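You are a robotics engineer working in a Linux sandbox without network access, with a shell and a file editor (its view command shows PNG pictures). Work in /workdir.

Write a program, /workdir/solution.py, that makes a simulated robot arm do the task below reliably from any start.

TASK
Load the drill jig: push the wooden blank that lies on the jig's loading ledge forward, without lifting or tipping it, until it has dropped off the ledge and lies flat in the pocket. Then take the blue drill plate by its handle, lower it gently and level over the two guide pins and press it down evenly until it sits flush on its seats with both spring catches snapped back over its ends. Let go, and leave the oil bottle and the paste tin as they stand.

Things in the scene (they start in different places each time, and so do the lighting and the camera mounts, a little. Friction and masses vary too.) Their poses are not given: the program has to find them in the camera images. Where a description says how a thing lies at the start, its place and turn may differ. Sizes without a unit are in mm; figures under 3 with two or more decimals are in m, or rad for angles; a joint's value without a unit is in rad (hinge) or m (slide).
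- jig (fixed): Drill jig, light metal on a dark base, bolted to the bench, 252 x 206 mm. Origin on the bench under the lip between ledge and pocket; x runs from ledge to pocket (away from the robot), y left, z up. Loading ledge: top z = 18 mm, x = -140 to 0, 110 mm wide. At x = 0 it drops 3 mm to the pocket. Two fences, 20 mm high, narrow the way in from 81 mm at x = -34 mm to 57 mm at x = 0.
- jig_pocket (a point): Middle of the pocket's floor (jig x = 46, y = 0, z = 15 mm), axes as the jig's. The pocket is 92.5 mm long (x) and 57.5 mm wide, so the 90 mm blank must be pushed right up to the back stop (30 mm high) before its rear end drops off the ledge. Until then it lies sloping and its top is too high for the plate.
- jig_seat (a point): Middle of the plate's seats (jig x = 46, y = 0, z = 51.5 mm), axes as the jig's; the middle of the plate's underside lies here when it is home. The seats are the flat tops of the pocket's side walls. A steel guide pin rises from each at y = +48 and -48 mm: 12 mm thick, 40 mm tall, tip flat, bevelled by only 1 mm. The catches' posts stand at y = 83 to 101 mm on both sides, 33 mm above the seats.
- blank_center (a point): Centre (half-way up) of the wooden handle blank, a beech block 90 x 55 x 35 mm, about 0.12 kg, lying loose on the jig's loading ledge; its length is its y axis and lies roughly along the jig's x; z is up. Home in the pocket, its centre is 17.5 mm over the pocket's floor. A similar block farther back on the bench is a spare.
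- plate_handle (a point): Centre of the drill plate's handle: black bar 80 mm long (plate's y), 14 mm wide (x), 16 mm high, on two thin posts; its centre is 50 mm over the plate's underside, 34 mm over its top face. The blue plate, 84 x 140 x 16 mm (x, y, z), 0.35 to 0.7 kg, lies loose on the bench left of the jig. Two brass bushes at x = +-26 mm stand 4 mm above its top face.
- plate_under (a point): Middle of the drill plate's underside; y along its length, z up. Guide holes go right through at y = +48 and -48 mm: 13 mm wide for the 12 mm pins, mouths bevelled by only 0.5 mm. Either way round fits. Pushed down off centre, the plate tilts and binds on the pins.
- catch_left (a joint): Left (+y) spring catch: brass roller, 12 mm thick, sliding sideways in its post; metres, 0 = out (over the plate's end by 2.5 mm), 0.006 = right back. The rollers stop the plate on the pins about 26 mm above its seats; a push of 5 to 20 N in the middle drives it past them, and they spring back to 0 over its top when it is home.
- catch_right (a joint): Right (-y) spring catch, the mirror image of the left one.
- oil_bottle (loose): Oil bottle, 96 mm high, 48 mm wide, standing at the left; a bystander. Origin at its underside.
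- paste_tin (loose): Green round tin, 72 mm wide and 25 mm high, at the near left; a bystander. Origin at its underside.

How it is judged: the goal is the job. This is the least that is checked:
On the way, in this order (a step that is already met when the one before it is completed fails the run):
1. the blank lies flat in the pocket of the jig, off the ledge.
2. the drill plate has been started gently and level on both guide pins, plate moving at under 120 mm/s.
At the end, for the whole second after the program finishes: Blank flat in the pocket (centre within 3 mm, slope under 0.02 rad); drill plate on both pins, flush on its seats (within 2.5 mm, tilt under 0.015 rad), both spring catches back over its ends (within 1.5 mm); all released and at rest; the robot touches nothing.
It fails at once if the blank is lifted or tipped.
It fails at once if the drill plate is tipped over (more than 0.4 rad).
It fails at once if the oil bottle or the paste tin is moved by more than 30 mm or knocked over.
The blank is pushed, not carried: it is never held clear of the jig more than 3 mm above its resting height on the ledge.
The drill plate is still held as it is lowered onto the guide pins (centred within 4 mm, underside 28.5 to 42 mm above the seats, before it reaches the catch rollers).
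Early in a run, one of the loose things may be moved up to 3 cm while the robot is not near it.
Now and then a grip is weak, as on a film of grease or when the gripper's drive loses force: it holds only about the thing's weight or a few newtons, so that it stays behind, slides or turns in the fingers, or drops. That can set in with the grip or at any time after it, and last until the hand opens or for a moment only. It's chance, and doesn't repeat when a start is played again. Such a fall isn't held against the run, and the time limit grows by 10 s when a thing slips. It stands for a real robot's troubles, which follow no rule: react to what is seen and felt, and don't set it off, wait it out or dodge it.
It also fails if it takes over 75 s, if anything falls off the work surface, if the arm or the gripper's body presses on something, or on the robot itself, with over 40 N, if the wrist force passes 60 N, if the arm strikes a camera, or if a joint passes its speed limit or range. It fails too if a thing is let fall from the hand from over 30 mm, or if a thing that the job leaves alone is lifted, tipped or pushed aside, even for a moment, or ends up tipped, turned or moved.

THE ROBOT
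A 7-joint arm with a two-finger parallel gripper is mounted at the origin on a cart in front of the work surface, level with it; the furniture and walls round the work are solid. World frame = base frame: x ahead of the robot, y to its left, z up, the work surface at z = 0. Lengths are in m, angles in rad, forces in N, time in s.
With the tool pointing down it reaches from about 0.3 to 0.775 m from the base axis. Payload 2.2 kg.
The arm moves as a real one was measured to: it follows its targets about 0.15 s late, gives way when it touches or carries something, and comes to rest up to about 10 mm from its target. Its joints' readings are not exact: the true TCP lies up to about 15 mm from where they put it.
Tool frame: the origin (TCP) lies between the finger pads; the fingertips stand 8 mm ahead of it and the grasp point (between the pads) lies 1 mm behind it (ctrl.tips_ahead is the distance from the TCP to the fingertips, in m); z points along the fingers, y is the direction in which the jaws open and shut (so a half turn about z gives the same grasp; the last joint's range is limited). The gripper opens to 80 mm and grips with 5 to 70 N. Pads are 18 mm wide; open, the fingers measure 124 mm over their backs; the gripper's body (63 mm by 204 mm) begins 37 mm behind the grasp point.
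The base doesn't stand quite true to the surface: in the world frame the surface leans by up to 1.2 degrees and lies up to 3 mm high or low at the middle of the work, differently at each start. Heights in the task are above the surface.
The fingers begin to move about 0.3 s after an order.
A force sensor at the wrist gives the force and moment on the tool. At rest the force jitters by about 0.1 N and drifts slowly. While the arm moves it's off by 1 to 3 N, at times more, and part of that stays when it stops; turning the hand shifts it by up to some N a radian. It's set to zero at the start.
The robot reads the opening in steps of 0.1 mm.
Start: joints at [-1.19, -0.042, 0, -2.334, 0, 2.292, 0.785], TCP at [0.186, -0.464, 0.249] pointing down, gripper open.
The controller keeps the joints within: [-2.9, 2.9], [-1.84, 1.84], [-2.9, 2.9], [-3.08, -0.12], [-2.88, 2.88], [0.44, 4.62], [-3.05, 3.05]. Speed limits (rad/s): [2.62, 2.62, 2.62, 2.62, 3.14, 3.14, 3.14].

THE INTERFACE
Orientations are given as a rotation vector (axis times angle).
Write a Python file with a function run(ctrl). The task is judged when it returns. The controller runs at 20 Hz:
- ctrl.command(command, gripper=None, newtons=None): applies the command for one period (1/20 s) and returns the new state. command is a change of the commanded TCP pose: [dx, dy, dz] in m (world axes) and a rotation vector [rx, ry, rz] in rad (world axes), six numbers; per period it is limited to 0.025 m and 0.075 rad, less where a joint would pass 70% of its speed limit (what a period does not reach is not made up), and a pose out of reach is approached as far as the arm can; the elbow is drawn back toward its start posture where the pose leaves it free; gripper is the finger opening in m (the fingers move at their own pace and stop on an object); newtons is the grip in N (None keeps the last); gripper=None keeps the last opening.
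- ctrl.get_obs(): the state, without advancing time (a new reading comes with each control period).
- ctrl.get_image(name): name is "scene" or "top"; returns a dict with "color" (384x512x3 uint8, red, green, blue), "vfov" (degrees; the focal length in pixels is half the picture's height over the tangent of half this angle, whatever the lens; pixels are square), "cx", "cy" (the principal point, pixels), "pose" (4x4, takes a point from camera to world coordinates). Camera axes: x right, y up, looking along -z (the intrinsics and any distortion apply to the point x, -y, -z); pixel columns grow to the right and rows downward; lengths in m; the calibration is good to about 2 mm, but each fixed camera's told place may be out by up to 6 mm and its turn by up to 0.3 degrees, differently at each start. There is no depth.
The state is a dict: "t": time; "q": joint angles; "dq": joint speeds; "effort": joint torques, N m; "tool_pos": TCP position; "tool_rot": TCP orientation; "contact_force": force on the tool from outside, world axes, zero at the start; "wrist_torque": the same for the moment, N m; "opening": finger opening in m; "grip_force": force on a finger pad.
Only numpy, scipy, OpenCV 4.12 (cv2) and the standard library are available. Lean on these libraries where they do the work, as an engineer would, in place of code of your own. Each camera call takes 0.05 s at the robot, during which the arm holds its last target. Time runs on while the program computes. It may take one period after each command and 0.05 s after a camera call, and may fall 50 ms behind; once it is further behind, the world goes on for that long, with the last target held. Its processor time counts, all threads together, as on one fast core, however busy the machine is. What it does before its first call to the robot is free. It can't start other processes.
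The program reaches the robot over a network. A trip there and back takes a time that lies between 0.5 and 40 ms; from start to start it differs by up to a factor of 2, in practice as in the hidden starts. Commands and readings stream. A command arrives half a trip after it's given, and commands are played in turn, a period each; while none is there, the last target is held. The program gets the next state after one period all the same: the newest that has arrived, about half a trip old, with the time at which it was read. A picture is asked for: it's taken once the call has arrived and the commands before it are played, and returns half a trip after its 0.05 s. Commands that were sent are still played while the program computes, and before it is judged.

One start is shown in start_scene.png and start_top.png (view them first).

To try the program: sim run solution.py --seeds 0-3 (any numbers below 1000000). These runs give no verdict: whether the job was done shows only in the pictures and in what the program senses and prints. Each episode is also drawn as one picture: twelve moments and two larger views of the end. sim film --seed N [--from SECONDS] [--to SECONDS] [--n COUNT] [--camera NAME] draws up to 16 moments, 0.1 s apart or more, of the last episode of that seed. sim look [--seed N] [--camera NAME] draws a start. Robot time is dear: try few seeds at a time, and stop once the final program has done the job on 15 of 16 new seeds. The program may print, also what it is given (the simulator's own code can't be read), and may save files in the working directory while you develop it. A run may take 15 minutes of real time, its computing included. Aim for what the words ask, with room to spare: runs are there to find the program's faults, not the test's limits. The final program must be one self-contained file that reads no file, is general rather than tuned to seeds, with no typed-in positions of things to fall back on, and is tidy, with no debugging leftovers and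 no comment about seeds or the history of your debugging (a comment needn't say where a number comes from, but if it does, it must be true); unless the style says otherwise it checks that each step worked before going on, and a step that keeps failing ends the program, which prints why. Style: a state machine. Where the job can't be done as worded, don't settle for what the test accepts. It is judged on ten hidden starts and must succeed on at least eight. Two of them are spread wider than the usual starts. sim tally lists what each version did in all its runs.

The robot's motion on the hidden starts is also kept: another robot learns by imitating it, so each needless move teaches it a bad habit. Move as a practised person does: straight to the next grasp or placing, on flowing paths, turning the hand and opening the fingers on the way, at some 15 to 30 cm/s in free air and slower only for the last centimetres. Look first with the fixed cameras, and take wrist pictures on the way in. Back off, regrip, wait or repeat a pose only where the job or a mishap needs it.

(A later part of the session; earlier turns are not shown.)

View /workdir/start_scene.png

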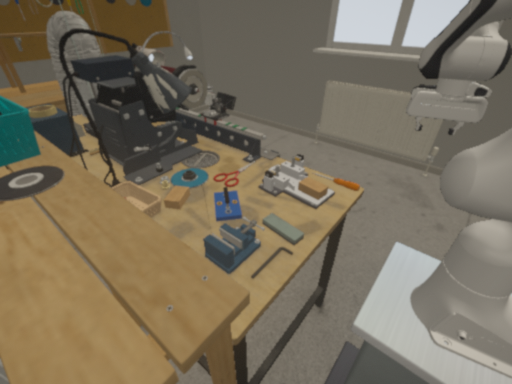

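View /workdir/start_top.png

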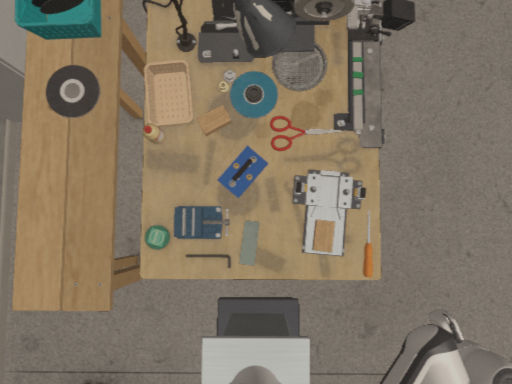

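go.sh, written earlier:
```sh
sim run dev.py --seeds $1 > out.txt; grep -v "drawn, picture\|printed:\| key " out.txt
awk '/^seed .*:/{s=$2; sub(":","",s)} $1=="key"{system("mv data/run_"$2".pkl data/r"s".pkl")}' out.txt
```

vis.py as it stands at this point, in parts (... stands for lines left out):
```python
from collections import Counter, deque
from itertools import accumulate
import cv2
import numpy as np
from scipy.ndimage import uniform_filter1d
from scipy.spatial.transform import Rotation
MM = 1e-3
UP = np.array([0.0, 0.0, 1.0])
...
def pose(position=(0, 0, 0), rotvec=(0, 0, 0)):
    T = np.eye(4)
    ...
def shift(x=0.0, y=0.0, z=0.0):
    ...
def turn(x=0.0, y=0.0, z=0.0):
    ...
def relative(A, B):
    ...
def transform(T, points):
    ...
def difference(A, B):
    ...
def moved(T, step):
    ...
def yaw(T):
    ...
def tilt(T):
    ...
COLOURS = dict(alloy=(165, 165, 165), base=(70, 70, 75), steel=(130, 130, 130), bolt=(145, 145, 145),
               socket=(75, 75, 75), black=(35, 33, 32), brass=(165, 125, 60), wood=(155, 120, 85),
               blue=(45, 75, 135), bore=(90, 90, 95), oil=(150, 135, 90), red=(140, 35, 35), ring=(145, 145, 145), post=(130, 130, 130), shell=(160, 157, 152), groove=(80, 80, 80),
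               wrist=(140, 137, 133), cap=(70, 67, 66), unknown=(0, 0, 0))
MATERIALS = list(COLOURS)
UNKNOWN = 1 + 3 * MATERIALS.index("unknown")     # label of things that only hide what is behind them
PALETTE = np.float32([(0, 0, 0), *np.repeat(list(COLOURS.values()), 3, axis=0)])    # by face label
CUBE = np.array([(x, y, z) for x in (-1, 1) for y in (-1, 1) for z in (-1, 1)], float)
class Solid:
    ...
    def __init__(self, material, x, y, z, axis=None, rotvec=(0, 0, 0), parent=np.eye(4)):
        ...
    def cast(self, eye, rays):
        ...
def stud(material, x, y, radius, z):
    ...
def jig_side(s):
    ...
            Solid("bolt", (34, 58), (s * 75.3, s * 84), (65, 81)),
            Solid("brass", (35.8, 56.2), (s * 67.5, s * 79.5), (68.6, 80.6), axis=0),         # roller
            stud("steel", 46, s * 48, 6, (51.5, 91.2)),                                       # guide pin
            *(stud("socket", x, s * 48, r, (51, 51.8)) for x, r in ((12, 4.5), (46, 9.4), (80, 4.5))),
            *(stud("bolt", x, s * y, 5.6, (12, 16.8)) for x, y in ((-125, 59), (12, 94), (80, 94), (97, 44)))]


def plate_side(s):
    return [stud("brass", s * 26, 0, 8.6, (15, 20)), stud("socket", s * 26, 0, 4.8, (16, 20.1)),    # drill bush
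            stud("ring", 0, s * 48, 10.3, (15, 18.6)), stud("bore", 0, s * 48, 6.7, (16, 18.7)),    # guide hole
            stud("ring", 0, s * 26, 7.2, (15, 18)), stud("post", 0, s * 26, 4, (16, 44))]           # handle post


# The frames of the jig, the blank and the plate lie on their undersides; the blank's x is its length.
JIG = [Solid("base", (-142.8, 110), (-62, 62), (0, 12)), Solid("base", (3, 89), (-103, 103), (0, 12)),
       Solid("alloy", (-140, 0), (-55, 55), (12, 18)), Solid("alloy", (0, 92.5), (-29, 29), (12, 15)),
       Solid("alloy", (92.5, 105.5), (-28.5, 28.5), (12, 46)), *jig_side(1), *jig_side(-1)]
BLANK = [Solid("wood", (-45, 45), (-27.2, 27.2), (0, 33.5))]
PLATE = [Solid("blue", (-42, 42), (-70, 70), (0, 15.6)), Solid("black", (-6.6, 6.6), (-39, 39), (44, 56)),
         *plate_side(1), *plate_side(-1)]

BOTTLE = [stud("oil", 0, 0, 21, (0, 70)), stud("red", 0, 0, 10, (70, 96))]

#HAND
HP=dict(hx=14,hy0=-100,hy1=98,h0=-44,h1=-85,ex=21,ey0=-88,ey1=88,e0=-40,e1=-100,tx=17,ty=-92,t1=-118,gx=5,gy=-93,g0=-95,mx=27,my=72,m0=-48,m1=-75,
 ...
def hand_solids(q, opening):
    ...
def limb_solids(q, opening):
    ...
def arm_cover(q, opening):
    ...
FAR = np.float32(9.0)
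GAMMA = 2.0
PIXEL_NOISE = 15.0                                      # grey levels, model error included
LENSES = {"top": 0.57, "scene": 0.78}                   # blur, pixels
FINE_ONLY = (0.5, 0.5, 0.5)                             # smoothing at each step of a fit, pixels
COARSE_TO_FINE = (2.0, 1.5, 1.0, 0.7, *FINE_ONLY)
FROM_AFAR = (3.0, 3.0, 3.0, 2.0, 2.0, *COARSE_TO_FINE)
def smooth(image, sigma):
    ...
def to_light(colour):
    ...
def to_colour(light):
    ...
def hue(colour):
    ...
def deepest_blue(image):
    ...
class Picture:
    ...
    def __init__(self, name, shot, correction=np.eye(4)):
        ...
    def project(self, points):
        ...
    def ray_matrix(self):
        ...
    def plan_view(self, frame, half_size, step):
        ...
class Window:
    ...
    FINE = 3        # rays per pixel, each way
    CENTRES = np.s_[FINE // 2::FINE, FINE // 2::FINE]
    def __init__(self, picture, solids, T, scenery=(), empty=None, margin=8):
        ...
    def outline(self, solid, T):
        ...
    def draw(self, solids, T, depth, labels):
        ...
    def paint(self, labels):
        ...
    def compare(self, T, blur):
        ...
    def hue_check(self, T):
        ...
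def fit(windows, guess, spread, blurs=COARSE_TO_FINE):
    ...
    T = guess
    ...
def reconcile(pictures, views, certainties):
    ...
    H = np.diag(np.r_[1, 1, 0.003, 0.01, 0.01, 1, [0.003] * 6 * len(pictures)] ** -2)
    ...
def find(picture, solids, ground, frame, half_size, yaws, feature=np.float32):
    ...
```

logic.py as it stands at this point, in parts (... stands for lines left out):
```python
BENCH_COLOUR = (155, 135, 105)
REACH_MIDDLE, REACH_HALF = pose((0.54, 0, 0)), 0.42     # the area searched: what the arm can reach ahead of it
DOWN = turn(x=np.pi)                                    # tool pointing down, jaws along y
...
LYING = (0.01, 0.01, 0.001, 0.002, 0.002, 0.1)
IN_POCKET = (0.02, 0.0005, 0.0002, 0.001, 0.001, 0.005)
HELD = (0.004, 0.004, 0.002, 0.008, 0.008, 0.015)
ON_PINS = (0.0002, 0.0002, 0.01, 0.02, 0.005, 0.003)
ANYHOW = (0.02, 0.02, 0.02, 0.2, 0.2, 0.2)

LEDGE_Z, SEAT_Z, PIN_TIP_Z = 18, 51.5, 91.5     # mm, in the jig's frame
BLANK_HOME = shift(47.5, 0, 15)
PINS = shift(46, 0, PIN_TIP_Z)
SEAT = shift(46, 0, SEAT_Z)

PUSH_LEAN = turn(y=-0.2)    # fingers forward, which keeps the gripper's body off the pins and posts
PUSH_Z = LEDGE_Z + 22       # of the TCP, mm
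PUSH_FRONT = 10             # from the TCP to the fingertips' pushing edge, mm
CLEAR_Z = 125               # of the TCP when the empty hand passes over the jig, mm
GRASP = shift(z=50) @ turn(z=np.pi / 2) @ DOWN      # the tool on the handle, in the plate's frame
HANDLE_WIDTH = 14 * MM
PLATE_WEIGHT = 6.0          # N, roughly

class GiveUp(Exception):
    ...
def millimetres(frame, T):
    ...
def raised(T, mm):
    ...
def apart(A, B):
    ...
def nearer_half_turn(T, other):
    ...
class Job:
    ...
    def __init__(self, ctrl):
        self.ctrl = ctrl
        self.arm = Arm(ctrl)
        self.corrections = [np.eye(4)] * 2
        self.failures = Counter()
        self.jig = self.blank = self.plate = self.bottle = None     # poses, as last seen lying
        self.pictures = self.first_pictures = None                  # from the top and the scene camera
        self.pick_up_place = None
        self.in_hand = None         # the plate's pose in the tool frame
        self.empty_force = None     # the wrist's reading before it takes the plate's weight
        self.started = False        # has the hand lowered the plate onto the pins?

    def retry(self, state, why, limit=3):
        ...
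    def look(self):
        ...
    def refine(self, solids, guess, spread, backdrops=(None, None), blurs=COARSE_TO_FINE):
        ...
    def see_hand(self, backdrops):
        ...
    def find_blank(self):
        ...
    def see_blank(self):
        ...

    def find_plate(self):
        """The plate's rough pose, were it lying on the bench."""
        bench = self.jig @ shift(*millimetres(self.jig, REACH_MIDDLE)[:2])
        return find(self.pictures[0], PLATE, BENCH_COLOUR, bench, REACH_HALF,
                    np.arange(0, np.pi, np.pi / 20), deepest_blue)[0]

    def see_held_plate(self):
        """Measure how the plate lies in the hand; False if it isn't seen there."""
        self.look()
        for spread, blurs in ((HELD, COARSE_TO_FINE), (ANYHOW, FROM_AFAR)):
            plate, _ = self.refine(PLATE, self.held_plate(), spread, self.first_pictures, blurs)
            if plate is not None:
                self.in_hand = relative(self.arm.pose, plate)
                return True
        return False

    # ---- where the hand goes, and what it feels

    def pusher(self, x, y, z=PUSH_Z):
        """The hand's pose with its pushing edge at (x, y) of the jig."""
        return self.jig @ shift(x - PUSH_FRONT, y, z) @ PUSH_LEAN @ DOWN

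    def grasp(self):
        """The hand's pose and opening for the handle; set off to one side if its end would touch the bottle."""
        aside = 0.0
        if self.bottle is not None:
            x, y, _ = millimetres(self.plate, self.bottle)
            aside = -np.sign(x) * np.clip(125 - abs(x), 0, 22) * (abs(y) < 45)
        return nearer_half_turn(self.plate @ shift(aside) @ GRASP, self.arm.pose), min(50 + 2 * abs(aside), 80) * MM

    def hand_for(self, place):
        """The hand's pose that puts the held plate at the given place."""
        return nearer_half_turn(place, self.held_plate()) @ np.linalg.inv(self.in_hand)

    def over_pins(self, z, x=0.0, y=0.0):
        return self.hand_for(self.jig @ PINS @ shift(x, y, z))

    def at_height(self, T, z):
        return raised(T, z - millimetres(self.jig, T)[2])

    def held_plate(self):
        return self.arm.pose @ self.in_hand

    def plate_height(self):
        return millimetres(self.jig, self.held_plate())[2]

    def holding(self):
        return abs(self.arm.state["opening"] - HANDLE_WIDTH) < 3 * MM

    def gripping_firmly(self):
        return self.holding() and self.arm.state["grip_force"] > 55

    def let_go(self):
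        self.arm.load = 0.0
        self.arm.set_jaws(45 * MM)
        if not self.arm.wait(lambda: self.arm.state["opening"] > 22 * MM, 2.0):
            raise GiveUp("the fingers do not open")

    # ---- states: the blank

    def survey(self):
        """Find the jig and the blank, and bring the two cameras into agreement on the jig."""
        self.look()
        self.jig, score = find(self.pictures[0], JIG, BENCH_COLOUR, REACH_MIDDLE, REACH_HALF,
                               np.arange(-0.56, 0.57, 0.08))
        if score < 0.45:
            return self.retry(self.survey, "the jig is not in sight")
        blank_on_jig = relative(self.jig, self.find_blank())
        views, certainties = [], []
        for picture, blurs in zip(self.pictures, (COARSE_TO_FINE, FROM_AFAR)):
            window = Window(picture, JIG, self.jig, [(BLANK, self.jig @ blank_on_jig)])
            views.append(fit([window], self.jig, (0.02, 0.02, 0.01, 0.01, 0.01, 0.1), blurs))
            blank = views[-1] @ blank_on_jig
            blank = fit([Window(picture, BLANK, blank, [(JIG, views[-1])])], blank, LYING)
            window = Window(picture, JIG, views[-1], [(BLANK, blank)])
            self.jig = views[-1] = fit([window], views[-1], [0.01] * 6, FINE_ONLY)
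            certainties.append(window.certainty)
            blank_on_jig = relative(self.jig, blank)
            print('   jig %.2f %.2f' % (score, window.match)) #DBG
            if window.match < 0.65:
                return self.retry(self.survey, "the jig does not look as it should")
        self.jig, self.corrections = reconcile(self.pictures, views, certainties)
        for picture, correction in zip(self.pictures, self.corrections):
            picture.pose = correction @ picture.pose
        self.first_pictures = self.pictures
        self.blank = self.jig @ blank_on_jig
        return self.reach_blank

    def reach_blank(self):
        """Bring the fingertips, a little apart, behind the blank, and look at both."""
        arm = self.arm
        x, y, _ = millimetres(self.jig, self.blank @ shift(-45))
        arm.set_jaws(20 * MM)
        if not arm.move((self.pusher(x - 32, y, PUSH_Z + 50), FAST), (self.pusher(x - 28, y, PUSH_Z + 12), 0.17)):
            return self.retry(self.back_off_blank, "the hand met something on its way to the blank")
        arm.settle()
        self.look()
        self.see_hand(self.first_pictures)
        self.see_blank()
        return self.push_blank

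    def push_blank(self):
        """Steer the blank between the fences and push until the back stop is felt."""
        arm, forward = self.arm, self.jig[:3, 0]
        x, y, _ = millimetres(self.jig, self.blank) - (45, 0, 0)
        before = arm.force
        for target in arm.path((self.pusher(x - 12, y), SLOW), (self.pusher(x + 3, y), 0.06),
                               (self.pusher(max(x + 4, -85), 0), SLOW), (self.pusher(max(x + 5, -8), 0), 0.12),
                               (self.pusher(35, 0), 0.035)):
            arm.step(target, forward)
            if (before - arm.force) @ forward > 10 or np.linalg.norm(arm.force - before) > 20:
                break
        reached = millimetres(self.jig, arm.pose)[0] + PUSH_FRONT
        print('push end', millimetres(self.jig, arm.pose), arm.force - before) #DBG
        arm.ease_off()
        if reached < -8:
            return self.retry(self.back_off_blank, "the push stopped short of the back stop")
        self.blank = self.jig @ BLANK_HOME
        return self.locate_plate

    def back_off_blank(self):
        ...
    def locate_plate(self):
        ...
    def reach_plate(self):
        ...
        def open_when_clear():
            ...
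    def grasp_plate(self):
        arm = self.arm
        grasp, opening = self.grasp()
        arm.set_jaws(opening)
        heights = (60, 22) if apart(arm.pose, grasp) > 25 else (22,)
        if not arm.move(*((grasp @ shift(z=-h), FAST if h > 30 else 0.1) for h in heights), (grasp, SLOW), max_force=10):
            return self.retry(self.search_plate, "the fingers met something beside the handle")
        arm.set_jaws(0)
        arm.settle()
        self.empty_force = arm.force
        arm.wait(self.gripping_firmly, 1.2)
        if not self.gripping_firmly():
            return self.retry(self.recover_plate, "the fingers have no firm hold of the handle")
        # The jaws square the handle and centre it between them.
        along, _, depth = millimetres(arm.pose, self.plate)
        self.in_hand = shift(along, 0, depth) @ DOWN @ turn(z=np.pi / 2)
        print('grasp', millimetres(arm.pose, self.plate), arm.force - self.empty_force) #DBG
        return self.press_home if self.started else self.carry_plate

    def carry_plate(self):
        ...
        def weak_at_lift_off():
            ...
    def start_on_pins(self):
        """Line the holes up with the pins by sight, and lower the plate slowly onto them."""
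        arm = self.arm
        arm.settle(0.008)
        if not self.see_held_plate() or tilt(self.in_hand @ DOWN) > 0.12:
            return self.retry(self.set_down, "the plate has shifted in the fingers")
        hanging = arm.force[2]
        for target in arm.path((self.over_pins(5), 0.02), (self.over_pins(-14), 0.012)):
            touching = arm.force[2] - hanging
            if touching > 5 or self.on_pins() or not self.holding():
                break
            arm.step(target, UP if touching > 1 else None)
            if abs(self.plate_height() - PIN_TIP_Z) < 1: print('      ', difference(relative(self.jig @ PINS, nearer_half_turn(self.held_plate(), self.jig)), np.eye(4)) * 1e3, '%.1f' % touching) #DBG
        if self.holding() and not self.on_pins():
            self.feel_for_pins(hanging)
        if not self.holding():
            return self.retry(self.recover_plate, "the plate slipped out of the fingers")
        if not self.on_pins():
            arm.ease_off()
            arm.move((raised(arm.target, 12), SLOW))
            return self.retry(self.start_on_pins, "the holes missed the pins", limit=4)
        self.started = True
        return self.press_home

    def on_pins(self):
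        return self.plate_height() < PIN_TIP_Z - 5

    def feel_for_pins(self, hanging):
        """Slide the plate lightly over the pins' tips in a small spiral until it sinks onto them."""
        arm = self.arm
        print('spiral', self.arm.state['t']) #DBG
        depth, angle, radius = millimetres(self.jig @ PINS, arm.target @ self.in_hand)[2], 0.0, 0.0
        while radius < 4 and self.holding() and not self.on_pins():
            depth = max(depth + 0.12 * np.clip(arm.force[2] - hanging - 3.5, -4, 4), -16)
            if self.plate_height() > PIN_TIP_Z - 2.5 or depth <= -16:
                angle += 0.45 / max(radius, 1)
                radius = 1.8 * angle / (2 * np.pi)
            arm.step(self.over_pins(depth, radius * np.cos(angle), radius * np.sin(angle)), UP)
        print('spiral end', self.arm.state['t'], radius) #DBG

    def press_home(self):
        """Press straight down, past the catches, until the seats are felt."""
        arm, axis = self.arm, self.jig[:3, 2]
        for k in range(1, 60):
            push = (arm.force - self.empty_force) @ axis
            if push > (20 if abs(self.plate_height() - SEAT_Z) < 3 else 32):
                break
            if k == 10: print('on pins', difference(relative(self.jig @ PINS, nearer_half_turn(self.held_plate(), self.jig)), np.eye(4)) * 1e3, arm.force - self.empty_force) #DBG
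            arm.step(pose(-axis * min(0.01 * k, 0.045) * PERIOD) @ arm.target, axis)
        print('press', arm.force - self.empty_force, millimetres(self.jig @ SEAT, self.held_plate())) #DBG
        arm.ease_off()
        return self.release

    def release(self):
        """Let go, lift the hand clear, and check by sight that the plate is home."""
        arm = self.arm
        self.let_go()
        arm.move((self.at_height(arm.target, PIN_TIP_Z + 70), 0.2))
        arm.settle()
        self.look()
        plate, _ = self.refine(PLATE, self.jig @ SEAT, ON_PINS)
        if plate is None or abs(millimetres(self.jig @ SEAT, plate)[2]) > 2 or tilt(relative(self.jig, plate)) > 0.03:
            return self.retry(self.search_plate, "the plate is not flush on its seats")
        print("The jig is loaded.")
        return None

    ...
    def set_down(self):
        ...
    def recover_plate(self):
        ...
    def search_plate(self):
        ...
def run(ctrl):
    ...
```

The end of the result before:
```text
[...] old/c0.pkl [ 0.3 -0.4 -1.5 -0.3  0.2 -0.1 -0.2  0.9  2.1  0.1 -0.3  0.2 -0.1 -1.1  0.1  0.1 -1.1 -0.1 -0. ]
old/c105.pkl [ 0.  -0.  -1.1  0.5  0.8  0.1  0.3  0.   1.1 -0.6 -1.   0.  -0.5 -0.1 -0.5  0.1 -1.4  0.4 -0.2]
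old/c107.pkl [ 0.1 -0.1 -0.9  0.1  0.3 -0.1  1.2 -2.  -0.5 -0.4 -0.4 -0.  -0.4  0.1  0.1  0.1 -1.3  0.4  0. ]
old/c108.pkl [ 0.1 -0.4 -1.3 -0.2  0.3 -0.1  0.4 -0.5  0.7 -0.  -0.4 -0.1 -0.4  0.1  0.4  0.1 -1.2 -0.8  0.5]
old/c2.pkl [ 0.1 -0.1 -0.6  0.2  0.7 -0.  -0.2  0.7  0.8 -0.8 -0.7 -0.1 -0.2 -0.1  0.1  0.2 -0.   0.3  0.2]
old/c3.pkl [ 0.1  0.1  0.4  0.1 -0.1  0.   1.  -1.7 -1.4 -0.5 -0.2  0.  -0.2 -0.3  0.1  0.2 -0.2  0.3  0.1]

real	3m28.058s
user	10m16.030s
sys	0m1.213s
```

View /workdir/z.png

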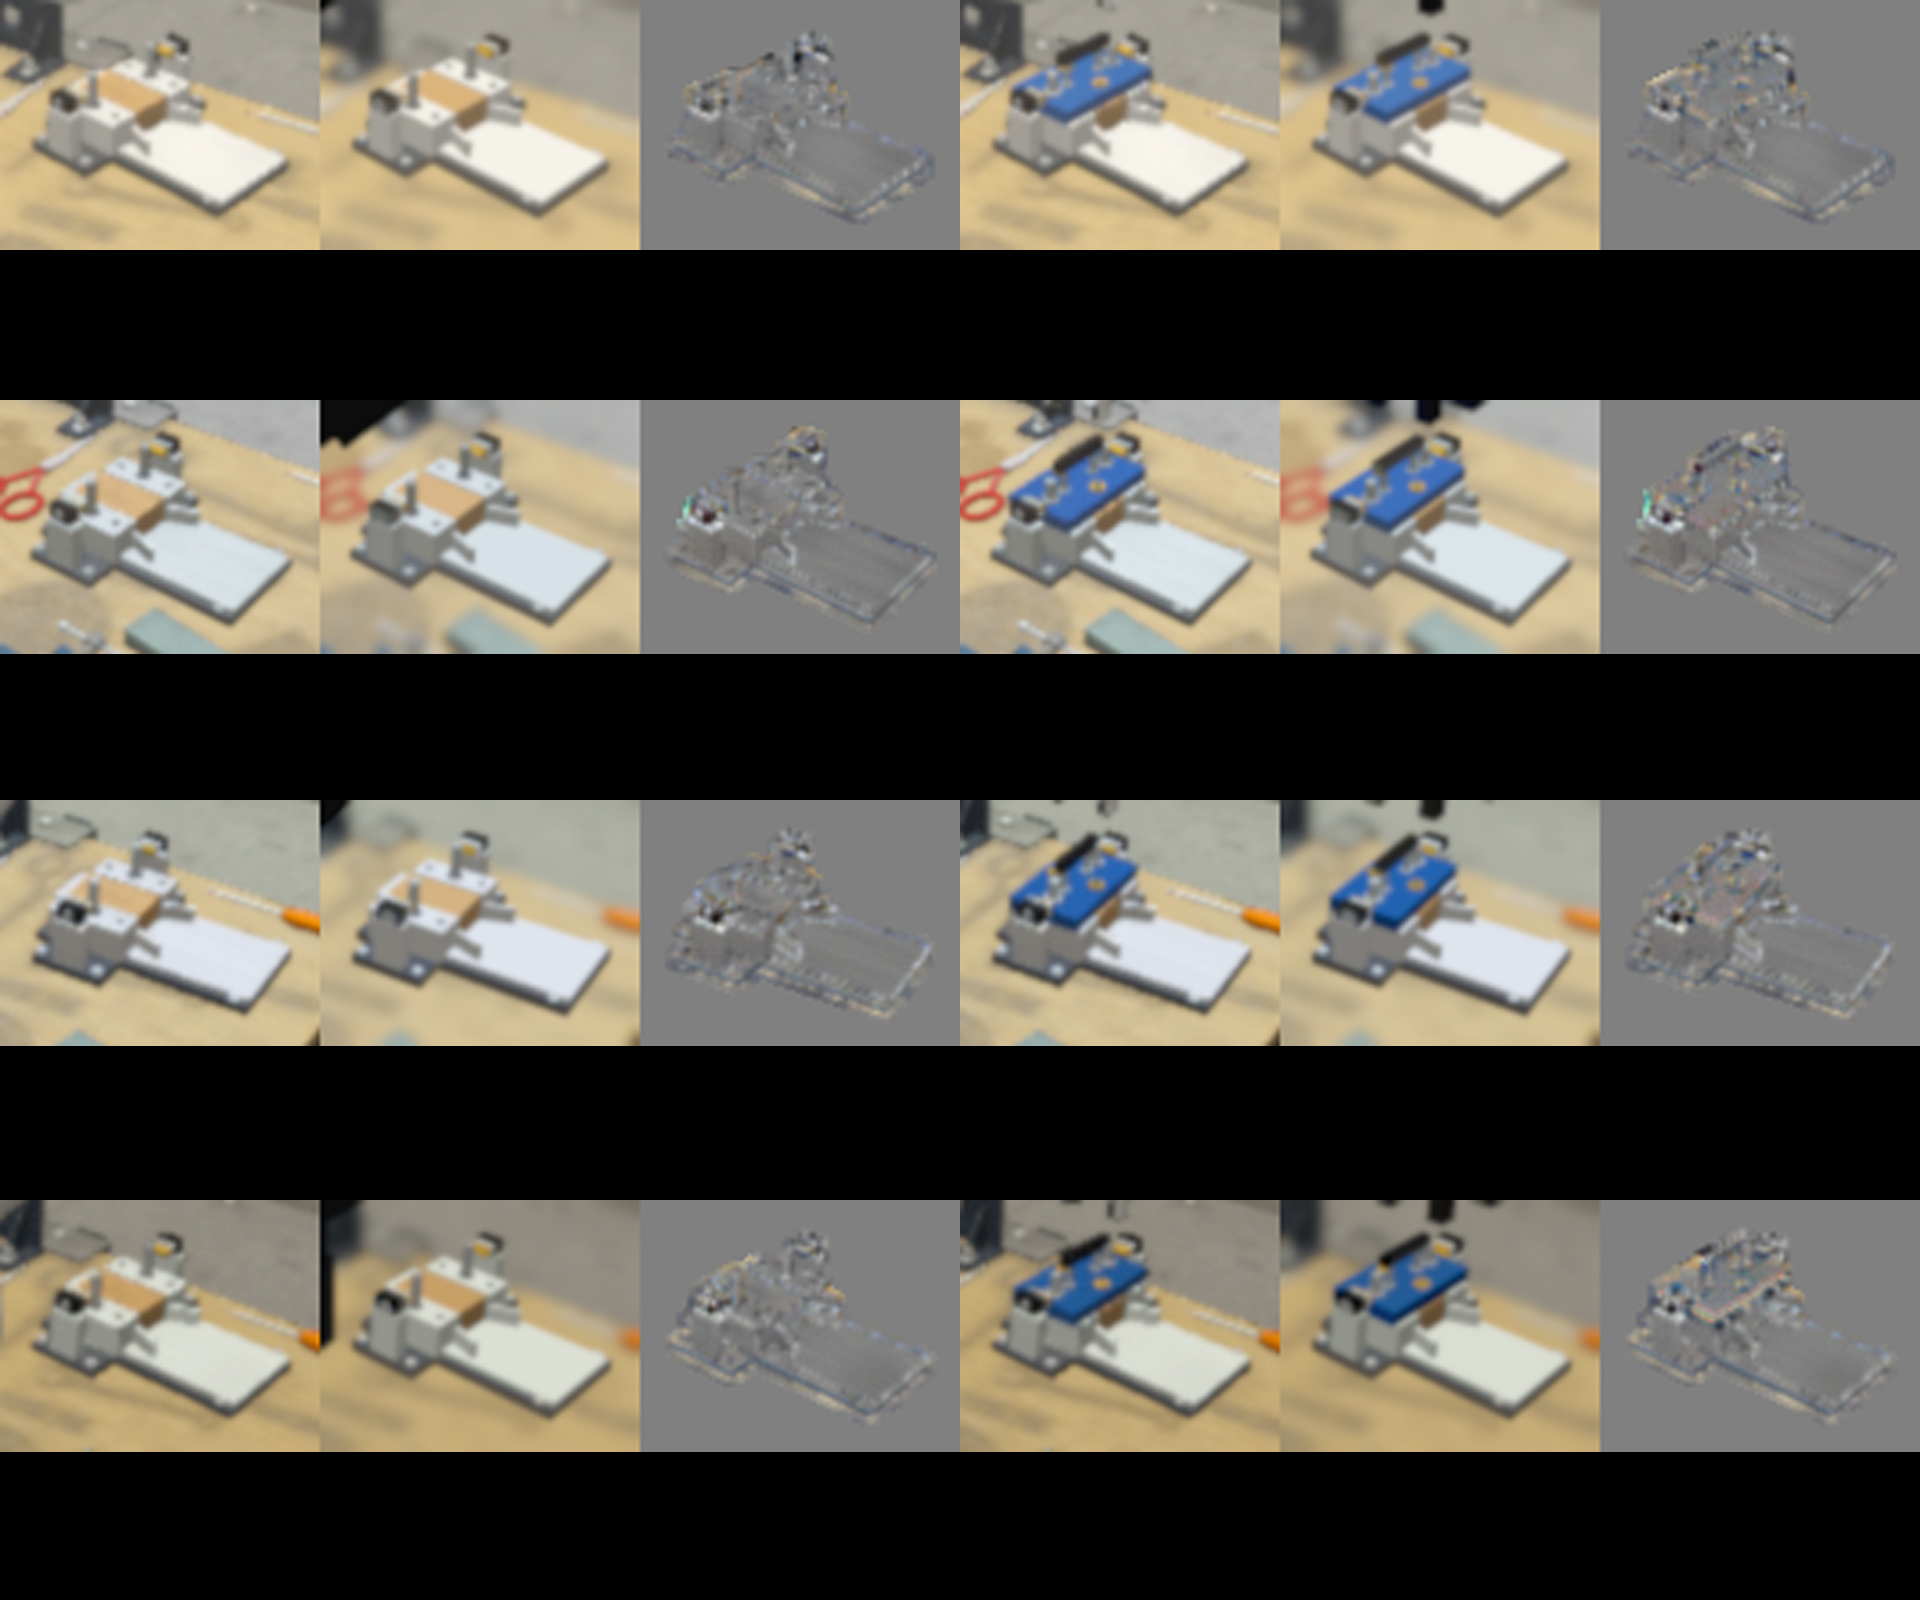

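```bash
cd /workdir; python3 - <<'E'
s=open('vis.py').read()
a=s.index('def plate_side');b=s.index("# The frames of the jig")
s=s[:a]+'''def plate_side(s):
    return [stud("brass", s * 26, 0, 8.6, (16, 21)), stud("socket", s * 26, 0, 4.8, (17, 21.1)),    # drill bush
            stud("ring", 0, s * 48, 10.3, (16, 19.7)), stud("bore", 0, s * 48, 6.7, (17, 19.8)),    # guide hole
            stud("ring", 0, s * 26, 7.2, (16, 19)), stud("post", 0, s * 26, 4, (17, 45))]           # handle post


'''+s[b:]
s=s.replace("(0, 15.6))","(1, 16.9))").replace("(44, 56))","(45, 57))").replace("(0, 33.5))","(2, 34.6))")
open('vis.py','w').write(s)
s=open('logic.py').read()
s=s.replace("PUSH_LEAN = turn(y=-0.2)    # fingers forward, which keeps the gripper's body off the pins and posts\n","")
s=s.replace('''(x, y) of the jig."""
        return self.jig @ shift(x - PUSH_FRONT, y, z) @ PUSH_LEAN @ DOWN''','''(x, y) of the jig.

        Near the pocket the tips lead, so that they press low on the blank. Nearer the robot the hand
        is upright, as a lean there would straighten the wrist.
        """
        lean = np.interp(x, (-140, -10), (-0.02, 0.1))
        return self.jig @ shift(x - PUSH_FRONT, y, z) @ turn(y=-lean) @ DOWN''')
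s=s.replace("heights = (60, 22) if apart(arm.pose, grasp) > 25 else (22,)","far = apart(arm.pose, grasp) > 25\n        heights = [h for h in (60, 22) if far or h < millimetres(arm.pose, grasp)[2]]")
s=s.replace('''    def see_held_plate(self):
        """Measure how the plate lies in the hand; False if it isn't seen there."""
        self.look()
        for spread, blurs in ((HELD, COARSE_TO_FINE), (ANYHOW, FROM_AFAR)):
            plate, _ = self.refine(PLATE, self.held_plate(), spread, self.first_pictures, blurs)
            if plate is not None:
                self.in_hand = relative(self.arm.pose, plate)
                return True
        return False
''','''    def see_held_plate(self, guess, spread, blurs=COARSE_TO_FINE):
        """Measure how the plate lies in the hand; False if it isn't seen there."""
        plate, _ = self.refine(PLATE, guess, spread, self.first_pictures, blurs)
        if plate is not None:
            self.in_hand = relative(self.arm.pose, plate)
        return plate is not None
''')
a=s.index("        if not self.see_held_plate() or");b=s.index("    def release")
s=s[:a]+'''        self.look()
        seen = self.see_held_plate(self.held_plate(), HELD) or self.see_held_plate(self.held_plate(), ANYHOW, FROM_AFAR)
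        if not seen or tilt(self.in_hand @ DOWN) > 0.12:
            return self.retry(self.set_down, "the plate has shifted in the fingers")
        self.hanging_force = arm.force
        for target in arm.path((self.over_pins(5), 0.02), (self.over_pins(-12), 0.012)):
            if self.contact()[2] > 1.5 or self.on_pins():
                break
            arm.step(target)
        self.dbg('touch') #DBG
        self.lower(0.02, lambda: self.contact()[2] > 7 or self.on_pins() or not self.holding())
        self.dbg('lower') #DBG
        return self.check_start(self.feel_for_pins)

    def feel_for_pins(self):
        """The plate rests on the pins' tips, so its height is known: look again, and slide it until it sinks."""
        arm = self.arm
        self.look()
        self.see_held_plate(self.at_height(self.held_plate(), PIN_TIP_Z), ON_TIPS)
        resting, angle, radius = self.plate_height(), 0.0, 0.0
        depth = millimetres(self.jig @ PINS, arm.target @ self.in_hand)[2]
        for k in range(90):
            if self.plate_height() < resting - 1.0 or not self.holding():
                break
            depth += 0.15 * np.clip(self.contact()[2] - 3, -4, 4)
            if k > 12:      # first to where the pins are seen, then in a widening spiral
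                angle += 0.45 / max(radius, 1)
                radius = 1.8 * angle / (2 * np.pi)
            aim = self.over_pins(depth, radius * np.cos(angle), radius * np.sin(angle))
            arm.step(moved(arm.target, 0.5 * difference(aim, arm.target)), UP)
        self.dbg('felt %d' % k) #DBG
        self.lower(0.02, lambda: self.contact()[2] > 12 or self.on_pins() or not self.holding())
        return self.check_start(self.lift_off_pins)

    def check_start(self, otherwise):
        if not self.holding():
            return self.retry(self.search_plate, "the plate slipped out of the fingers")
        self.started = self.on_pins()
        return self.press_home if self.started else otherwise

    def lift_off_pins(self):
        self.arm.ease_off()
        self.arm.move((self.over_pins(11), SLOW))
        return self.retry(self.start_on_pins, "the holes missed the pins", limit=4)

    def press_home(self):
        """Press straight down, past the catches, until the seats are felt."""
        def pressed():
            push = (self.arm.force - self.empty_force)[2]
            if abs(self.plate_height() - 79) < 0.5: self.dbg('on pins') #DBG
            return push > (20 if abs(self.plate_height() - SEAT_Z) < 3 else 32)

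        self.lower(0.045, pressed)
        self.dbg('press') #DBG
        self.arm.ease_off()
        return self.release

    def dbg(self, what): #DBG
        print('%.1f' % self.arm.state['t'], what, difference(relative(self.jig @ PINS, nearer_half_turn(self.held_plate(), self.jig)), np.eye(4)) * 1e3, self.contact()) #DBG
'''+s[b:]
s=s.replace('''    def let_go(self):''','''    def on_pins(self):
        return self.plate_height() < PIN_TIP_Z - 5

    def contact(self):
        """The jig's force on the held plate."""
        return self.arm.force - self.hanging_force

    def lower(self, speed, until):
        """Move the held plate down along the pins, giving way to them sideways."""
        arm, axis = self.arm, self.jig[:3, 2]
        for _ in range(60):
            if until():
                return
            aside = 0.2 * difference(arm.pose, arm.target)[:3] + 0.04 * MM * self.contact()
            arm.step(pose(aside - axis * (axis @ aside + speed * PERIOD)) @ arm.target, axis)

    def let_go(self):''')
s=s.replace("        self.started = False ","        self.hanging_force = None   # and with the plate hanging free\n        self.started = False ")
s=s.replace("ON_PINS = ","ON_TIPS = (0.004, 0.004, 0.0001, 0.005, 0.005, 0.01)\nON_PINS = ")
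open('logic.py','w').write(s)
E
(cat vis.py arm.py logic.py logwrap.py; echo USEHAND=0) > dev.py; bash go.sh 106; grep -q Traceback out.txt || bash go.sh 123-128 | grep -v "jig 0\|blank score"
```

```text
seed 106: ran (18.97 s, 0.72 s of it while the program computed)
  peaks (forces smoothed over 0.04 s; joint_speed as a share of its limit): {'wrist_N': 29.81, 'joint_speed': 0.36}
       blank score 0.90
       jig 0.70 0.85
       jig 0.70 0.85
       hand [-0.  -2.5 -1.   4.3  5.3  1.6] [0.6, 0.68]
       blank score 0.66
       fit 1 [-83.3  -3.8  17.8  -1.1  -0.3 -71.7] 714 1.00 [0.87, 0.91]
    push end [-4.8  0.3 39.5] [-10.8   1.7  10.4]
       fit 14 [213.8 243.1  -0.3  -1.3   0.4 729. ] 1023 1.00 [0.9, 0.82]
       bottle 0.38 [75. -0.  0.]
       hand [ 3.7 -4.9 -1.9 -1.1 -0.3  0.8] [0.73, 0.69]
       fit 1 [ 47.4   1.4  14.8  -0.3  -0.3 -14.7] 611 1.00 [0.84, 0.88]
    grasp [-0.   1.2 50. ] [-0.5 -1.1  1.3]
       fit 14 [ 45.1   2.1 106.   -9.6  -0.7  -1. ] 391 1.00 [0.93, 0.86]
    14.5 touch [ 0.3  0.6 -5.1  3.8 -1.1 -3. ] [-0.2 -0.7 -0.3]
    14.5 lower [ 0.3  0.6 -5.1  3.8 -1.1 -3. ] [-0.2 -0.7 -0.3]
    14.8 on pins [  0.6   0.8 -12.6   4.2  -1.4  -2.1] [ 0.4 -0.6  0.3]
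    16.1 press [  0.7   0.9 -42.7   3.5  -5.6  -0.6] [-10.4   1.7  32.8]
       fit 14 [46.5  0.2 51.8 -1.9 -5.7 -0.4] 296 1.00 [0.89, 0.84]
    The jig is loaded.
1 run
seed 123: ran (19.71 s, 0.78 s of it while the program computed)
  peaks (forces smoothed over 0.04 s; joint_speed as a share of its limit): {'wrist_N': 26.41, 'joint_speed': 0.46}
       hand [ 3.  -1.  -0.6  5.2  0.5  0.1] [0.58, 0.61]
       fit 1 [-88.8   4.   18.1  -0.5   0.7 -48. ] 626 1.00 [0.89, 0.9]
    push end [-7.7 -1.4 39.2] [-10.9  -0.1   3.1]
       fit 14 [114.6 445.9   0.8  -0.1   0.6  41.5] 1303 0.67 [0.89, 0.66]
       fit 14 [114.6 445.8   0.9  -0.6   0.4  41.5] 724 1.00 [0.89]
       bottle 0.80 [120.  66.   0.]
       hand [ 5.1  0.2 -3.8  1.1  3.   2.6] [0.62, 0.52]
       fit 1 [47.6  1.  15.  -0.2  0.1 -1.6] 587 1.00 [0.84, 0.92]
    grasp [ 0.1  0.9 50. ] [-1.4  0.1  0.9]
       fit 14 [ 48.9   5.8 101.3   8.1  -1.1  13.2] 399 1.00 [0.95, 0.9]
    15.2 touch [ 0.6  0.7 -0.9  3.9 -1.6 -0.4] [-0.3 -0.8  1.5]
    15.4 lower [ 0.8  0.3 -5.3  2.3 -2.4 -1. ] [-0.2 -0.3 -0.2]
    15.7 on pins [  1.1   0.5 -12.8   1.4  -2.1  -0.2] [ 0.1 -0.6 -0.3]
    16.9 press [  1.9   0.2 -41.3   3.7  -7.1  -1.5] [-7.1  1.6 27.8]
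       fit 14 [46.6  0.2 51.2 -1.9  3.8 -5. ] 326 1.00 [0.89, 0.87]
    The jig is loaded.
seed 124: ran (18.19 s, 0.77 s of it while the program computed)
  peaks (forces smoothed over 0.04 s; joint_speed as a share of its limit): {'wrist_N': 23.34, 'joint_speed': 0.46}
       hand [ 4.8  2.8 -0.4  6.   3.6  1.2] [0.59, 0.64]
       fit 1 [-85.9   6.7  19.   -1.5   0.3  24. ] 649 1.00 [0.8, 0.88]
    push end [-13.4  -1.   39.2] [-10.1  -0.5   2.9]
       fit 14 [  74.4  197.    -0.7    2.1    1.6 2405.9] 1027 1.00 [0.88, 0.89]
       bottle 0.35 [-114.   -3.    0.]
       hand [ 3.7  2.3 -1.8  3.4  4.7  0.8] [0.64, 0.64]
       fit 1 [46.5  1.  14.9 -0.1  0.1  1.9] 571 1.00 [0.77, 0.86]
    grasp [ 0.  -0.3 48.4] [ 0.2  0.1 -1.4]
       fit 14 [  51.1    2.8  102.3  -13.7  -44.8 3131.1] 301 0.99 [0.88, 0.73]
    13.8 touch [-0.2 -0.  -5.3 -0.7  0.4  0.3] [-0.4  0.1  0.4]
    13.8 lower [-0.2 -0.  -5.3 -0.7  0.4  0.3] [-0.4  0.1  0.4]
    14.1 on pins [ -0.4  -0.1 -12.7  -2.3   0.1   0.9] [-0.8 -0.1  0.3]
    15.3 press [ -0.8   0.1 -41.3  -4.1  -2.2   2.8] [-5.   2.4 27.3]
       fit 14 [46.4  0.1 51.5 -1.2  3.5 -2.2] 231 0.98 [0.77, 0.83]
    The jig is loaded.
seed 125: ran (19.68 s, 0.74 s of it while the program computed)
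  peaks (forces smoothed over 0.04 s; joint_speed as a share of its limit): {'wrist_N': 24.92, 'joint_speed': 0.27}
       hand [-1.3 -2.1 -0.4  4.5  3.6  0.4] [0.63, 0.67]
       fit 1 [-89.5   3.8  17.8  -0.6   0.1  93.3] 654 0.99 [0.86, 0.91]
    push end [-4.1 -0.5 39.4] [-11.2   1.6  10.4]
       fit 14 [  94.8  407.4    1.     3.2    1.3 3028. ] 1283 0.73 [0.91, 0.37]
       fit 14 [  94.9  407.7    0.1    2.1    0.2 3028.3] 693 1.00 [0.91]
       bottle 0.70 [-126. -120.    0.]
       hand [ 1.9 -1.8 -4.5 -0.3  4.9  0.5] [0.67, 0.62]
       fit 1 [47.5  1.5 15.  -0.2  0.1  3.6] 587 1.00 [0.83, 0.91]
    grasp [-0.3 -0.7 49. ] [ 0.9  0.3 -0.7]
       fit 14 [  45.3    5.3  104.5   -1.5   -4.7 3134.5] 417 0.96 [0.93, 0.93]
    15.5 touch [ 0.3  0.1 -5.6  1.   0.2  1.1] [0.1 0.1 0.3]
    15.5 lower [ 0.3  0.1 -5.6  1.   0.2  1.1] [0.1 0.1 0.3]
    16.8 press [  1.2   0.4 -40.1   1.2  -4.5   1.6] [-7.1  2.7 25.2]
       fit 14 [46.3  0.  52.  -3.7  2.  -3.8] 347 0.96 [0.91, 0.91]
    The jig is loaded.
seed 126: ran (18.62 s, 0.8 s of it while the program computed)
  peaks (forces smoothed over 0.04 s; joint_speed as a share of its limit): {'wrist_N': 23.59, 'joint_speed': 0.29}
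       hand [ 3.2  0.7 -0.1  3.4  3.4 -0.5] [0.6, 0.63]
       fit 1 [-89.4  -4.2  17.6  -0.3  -0.1 109.1] 698 1.00 [0.88, 0.93]
    push end [-10.7  -0.3  39.2] [-10.9  -0.5   4.3]
       fit 14 [ 134.6  181.5   -1.4    0.3    1.7 1128.6] 1021 0.98 [0.9, 0.87]
       bottle 0.33 [-99. -90.   0.]
       hand [ 4.5  0.8 -3.9  1.9  4.1  1.3] [0.6, 0.76]
       fit 1 [46.4  0.7 14.9 -0.1 -0.   2.2] 571 1.00 [0.8, 0.92]
    grasp [-1.3 -0.3 49.3] [ 0.3 -0.1  0.5]
       fit 14 [ 48.9   6.3 104.3  -2.9   9.3  -4.5] 340 0.96 [0.95, 0.89]
    14.3 touch [-0.  -0.1 -5.3  0.8 -0.2  3. ] [-0.  -0.5 -0.4]
    14.3 lower [-0.  -0.1 -5.3  0.8 -0.2  3. ] [-0.  -0.5 -0.4]
    14.6 on pins [  0.1   0.3 -12.8   2.6  -1.9   2.6] [-0.1 -0.5  0.7]
    15.7 press [  1.3  -0.2 -41.3   1.8  -4.1   4.5] [-5.2  1.3 24.3]
       fit 14 [46.6  0.1 51.9 -9.1  0.9 -2.2] 279 0.97 [0.85, 0.88]
    The jig is loaded.
seed 127: ran (19.22 s, 0.7 s of it while the program computed)
  peaks (forces smoothed over 0.04 s; joint_speed as a share of its limit): {'wrist_N': 22.15, 'joint_speed': 0.3}
       hand [-0.6  0.7  4.6  5.5  1.5  0.5] [0.65, 0.76]
       fit 1 [-87.6   1.5  18.1  -0.3   0.4  77. ] 688 1.00 [0.89, 0.96]
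    push end [-3.9 -0.7 39.8] [-11.1  -1.3   2.5]
       fit 14 [148.4 267.4  -1.2   0.4   0.6 996.9] 1032 1.00 [0.9, 0.94]
       bottle 0.34 [-108.  -84.    0.]
       hand [ 1.2 -0.8 -1.6 -0.7  1.1 -0.4] [0.66, 0.77]
       fit 1 [47.4  1.2 14.9 -0.2 -0.1 -3.6] 552 1.00 [0.82, 0.89]
    grasp [-1.1  0.  49.5] [ 0.5 -0.8  0.3]
       fit 14 [ 45.   -0.1 104.7   9.2  10.6   0.6] 239 0.97 [0.83, 0.92]
    14.9 touch [ 0.3  0.2 -5.2  4.5 -2.4 -2.4] [ 0.5  0.1 -0.2]
    14.9 lower [ 0.3  0.2 -5.2  4.5 -2.4 -2.4] [ 0.5  0.1 -0.2]
    15.2 on pins [  0.3   0.6 -12.8  -1.   -0.3   6.5] [ 1.7 -0.1  0.2]
    16.3 press [  1.8   0.8 -41.2   0.7  -4.2   1.6] [-3.7  1.6 26.1]
       fit 14 [46.5  0.2 51.7 -2.1  3.3 -2.2] 189 0.98 [0.87, 0.91]
    The jig is loaded.
seed 128: ran (20.02 s, 0.74 s of it while the program computed)
  peaks (forces smoothed over 0.04 s; joint_speed as a share of its limit): {'wrist_N': 23.56, 'joint_speed': 0.45}
       hand [2.9 0.2 0.2 5.3 3.6 1.6] [0.61, 0.65]
       fit 1 [-89.3   2.   18.3   0.1   0.1  86.2] 608 1.00 [0.82, 0.65]
    push end [-7.4 -0.9 39.5] [-10.    0.1   2.8]
       fit 14 [ 91.7 251.3  -0.2   0.5  -0.3 544. ] 1005 1.00 [0.89, 0.91]
       bottle 0.37 [132.  18.   0.]
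       hand [ 4.1 -0.9  0.1  0.5  1.5  1.1] [0.74, 0.71]
       fit 1 [47.1  0.3 14.9 -0.1  0.  -2.3] 605 1.00 [0.82, 0.87]
    grasp [-0.9  0.5 49.2] [-0.3 -0.5  0. ]
       fit 14 [ 48.2   6.2 104.8  11.9   1.4  -2.4] 269 1.00 [0.87, 0.87]
    13.8 touch [ 0.6  0.9  0.6  3.4 -1.4 -4.2] [-0.1 -0.4  1.8]
    14.2 lower [ 1.4  0.4  0.4  1.3 -4.3  2.6] [-0.5  0.1  7.1]
       fit 14 [48.9 -1.3 91.6 -1.3 -3.2  6.5] 303 1.00 [0.89, 0.86]
    15.3 felt 19 [-0.3  0.4 -1.4 -4.   2.6  0.9] [-0.4  0.5 -0.3]
    16.0 on pins [ -0.3   0.9 -13.    3.9  -4.1  -1.7] [ 3.1 -0.4  0.6]
    17.1 press [  1.1   0.9 -40.5   1.6  -6.2  -1.3] [-3.7  0.7 27.2]
       fit 14 [46.3  0.2 51.7 -0.1  3.4 -4.4] 217 1.00 [0.8, 0.84]
    The jig is loaded.
6 run
```

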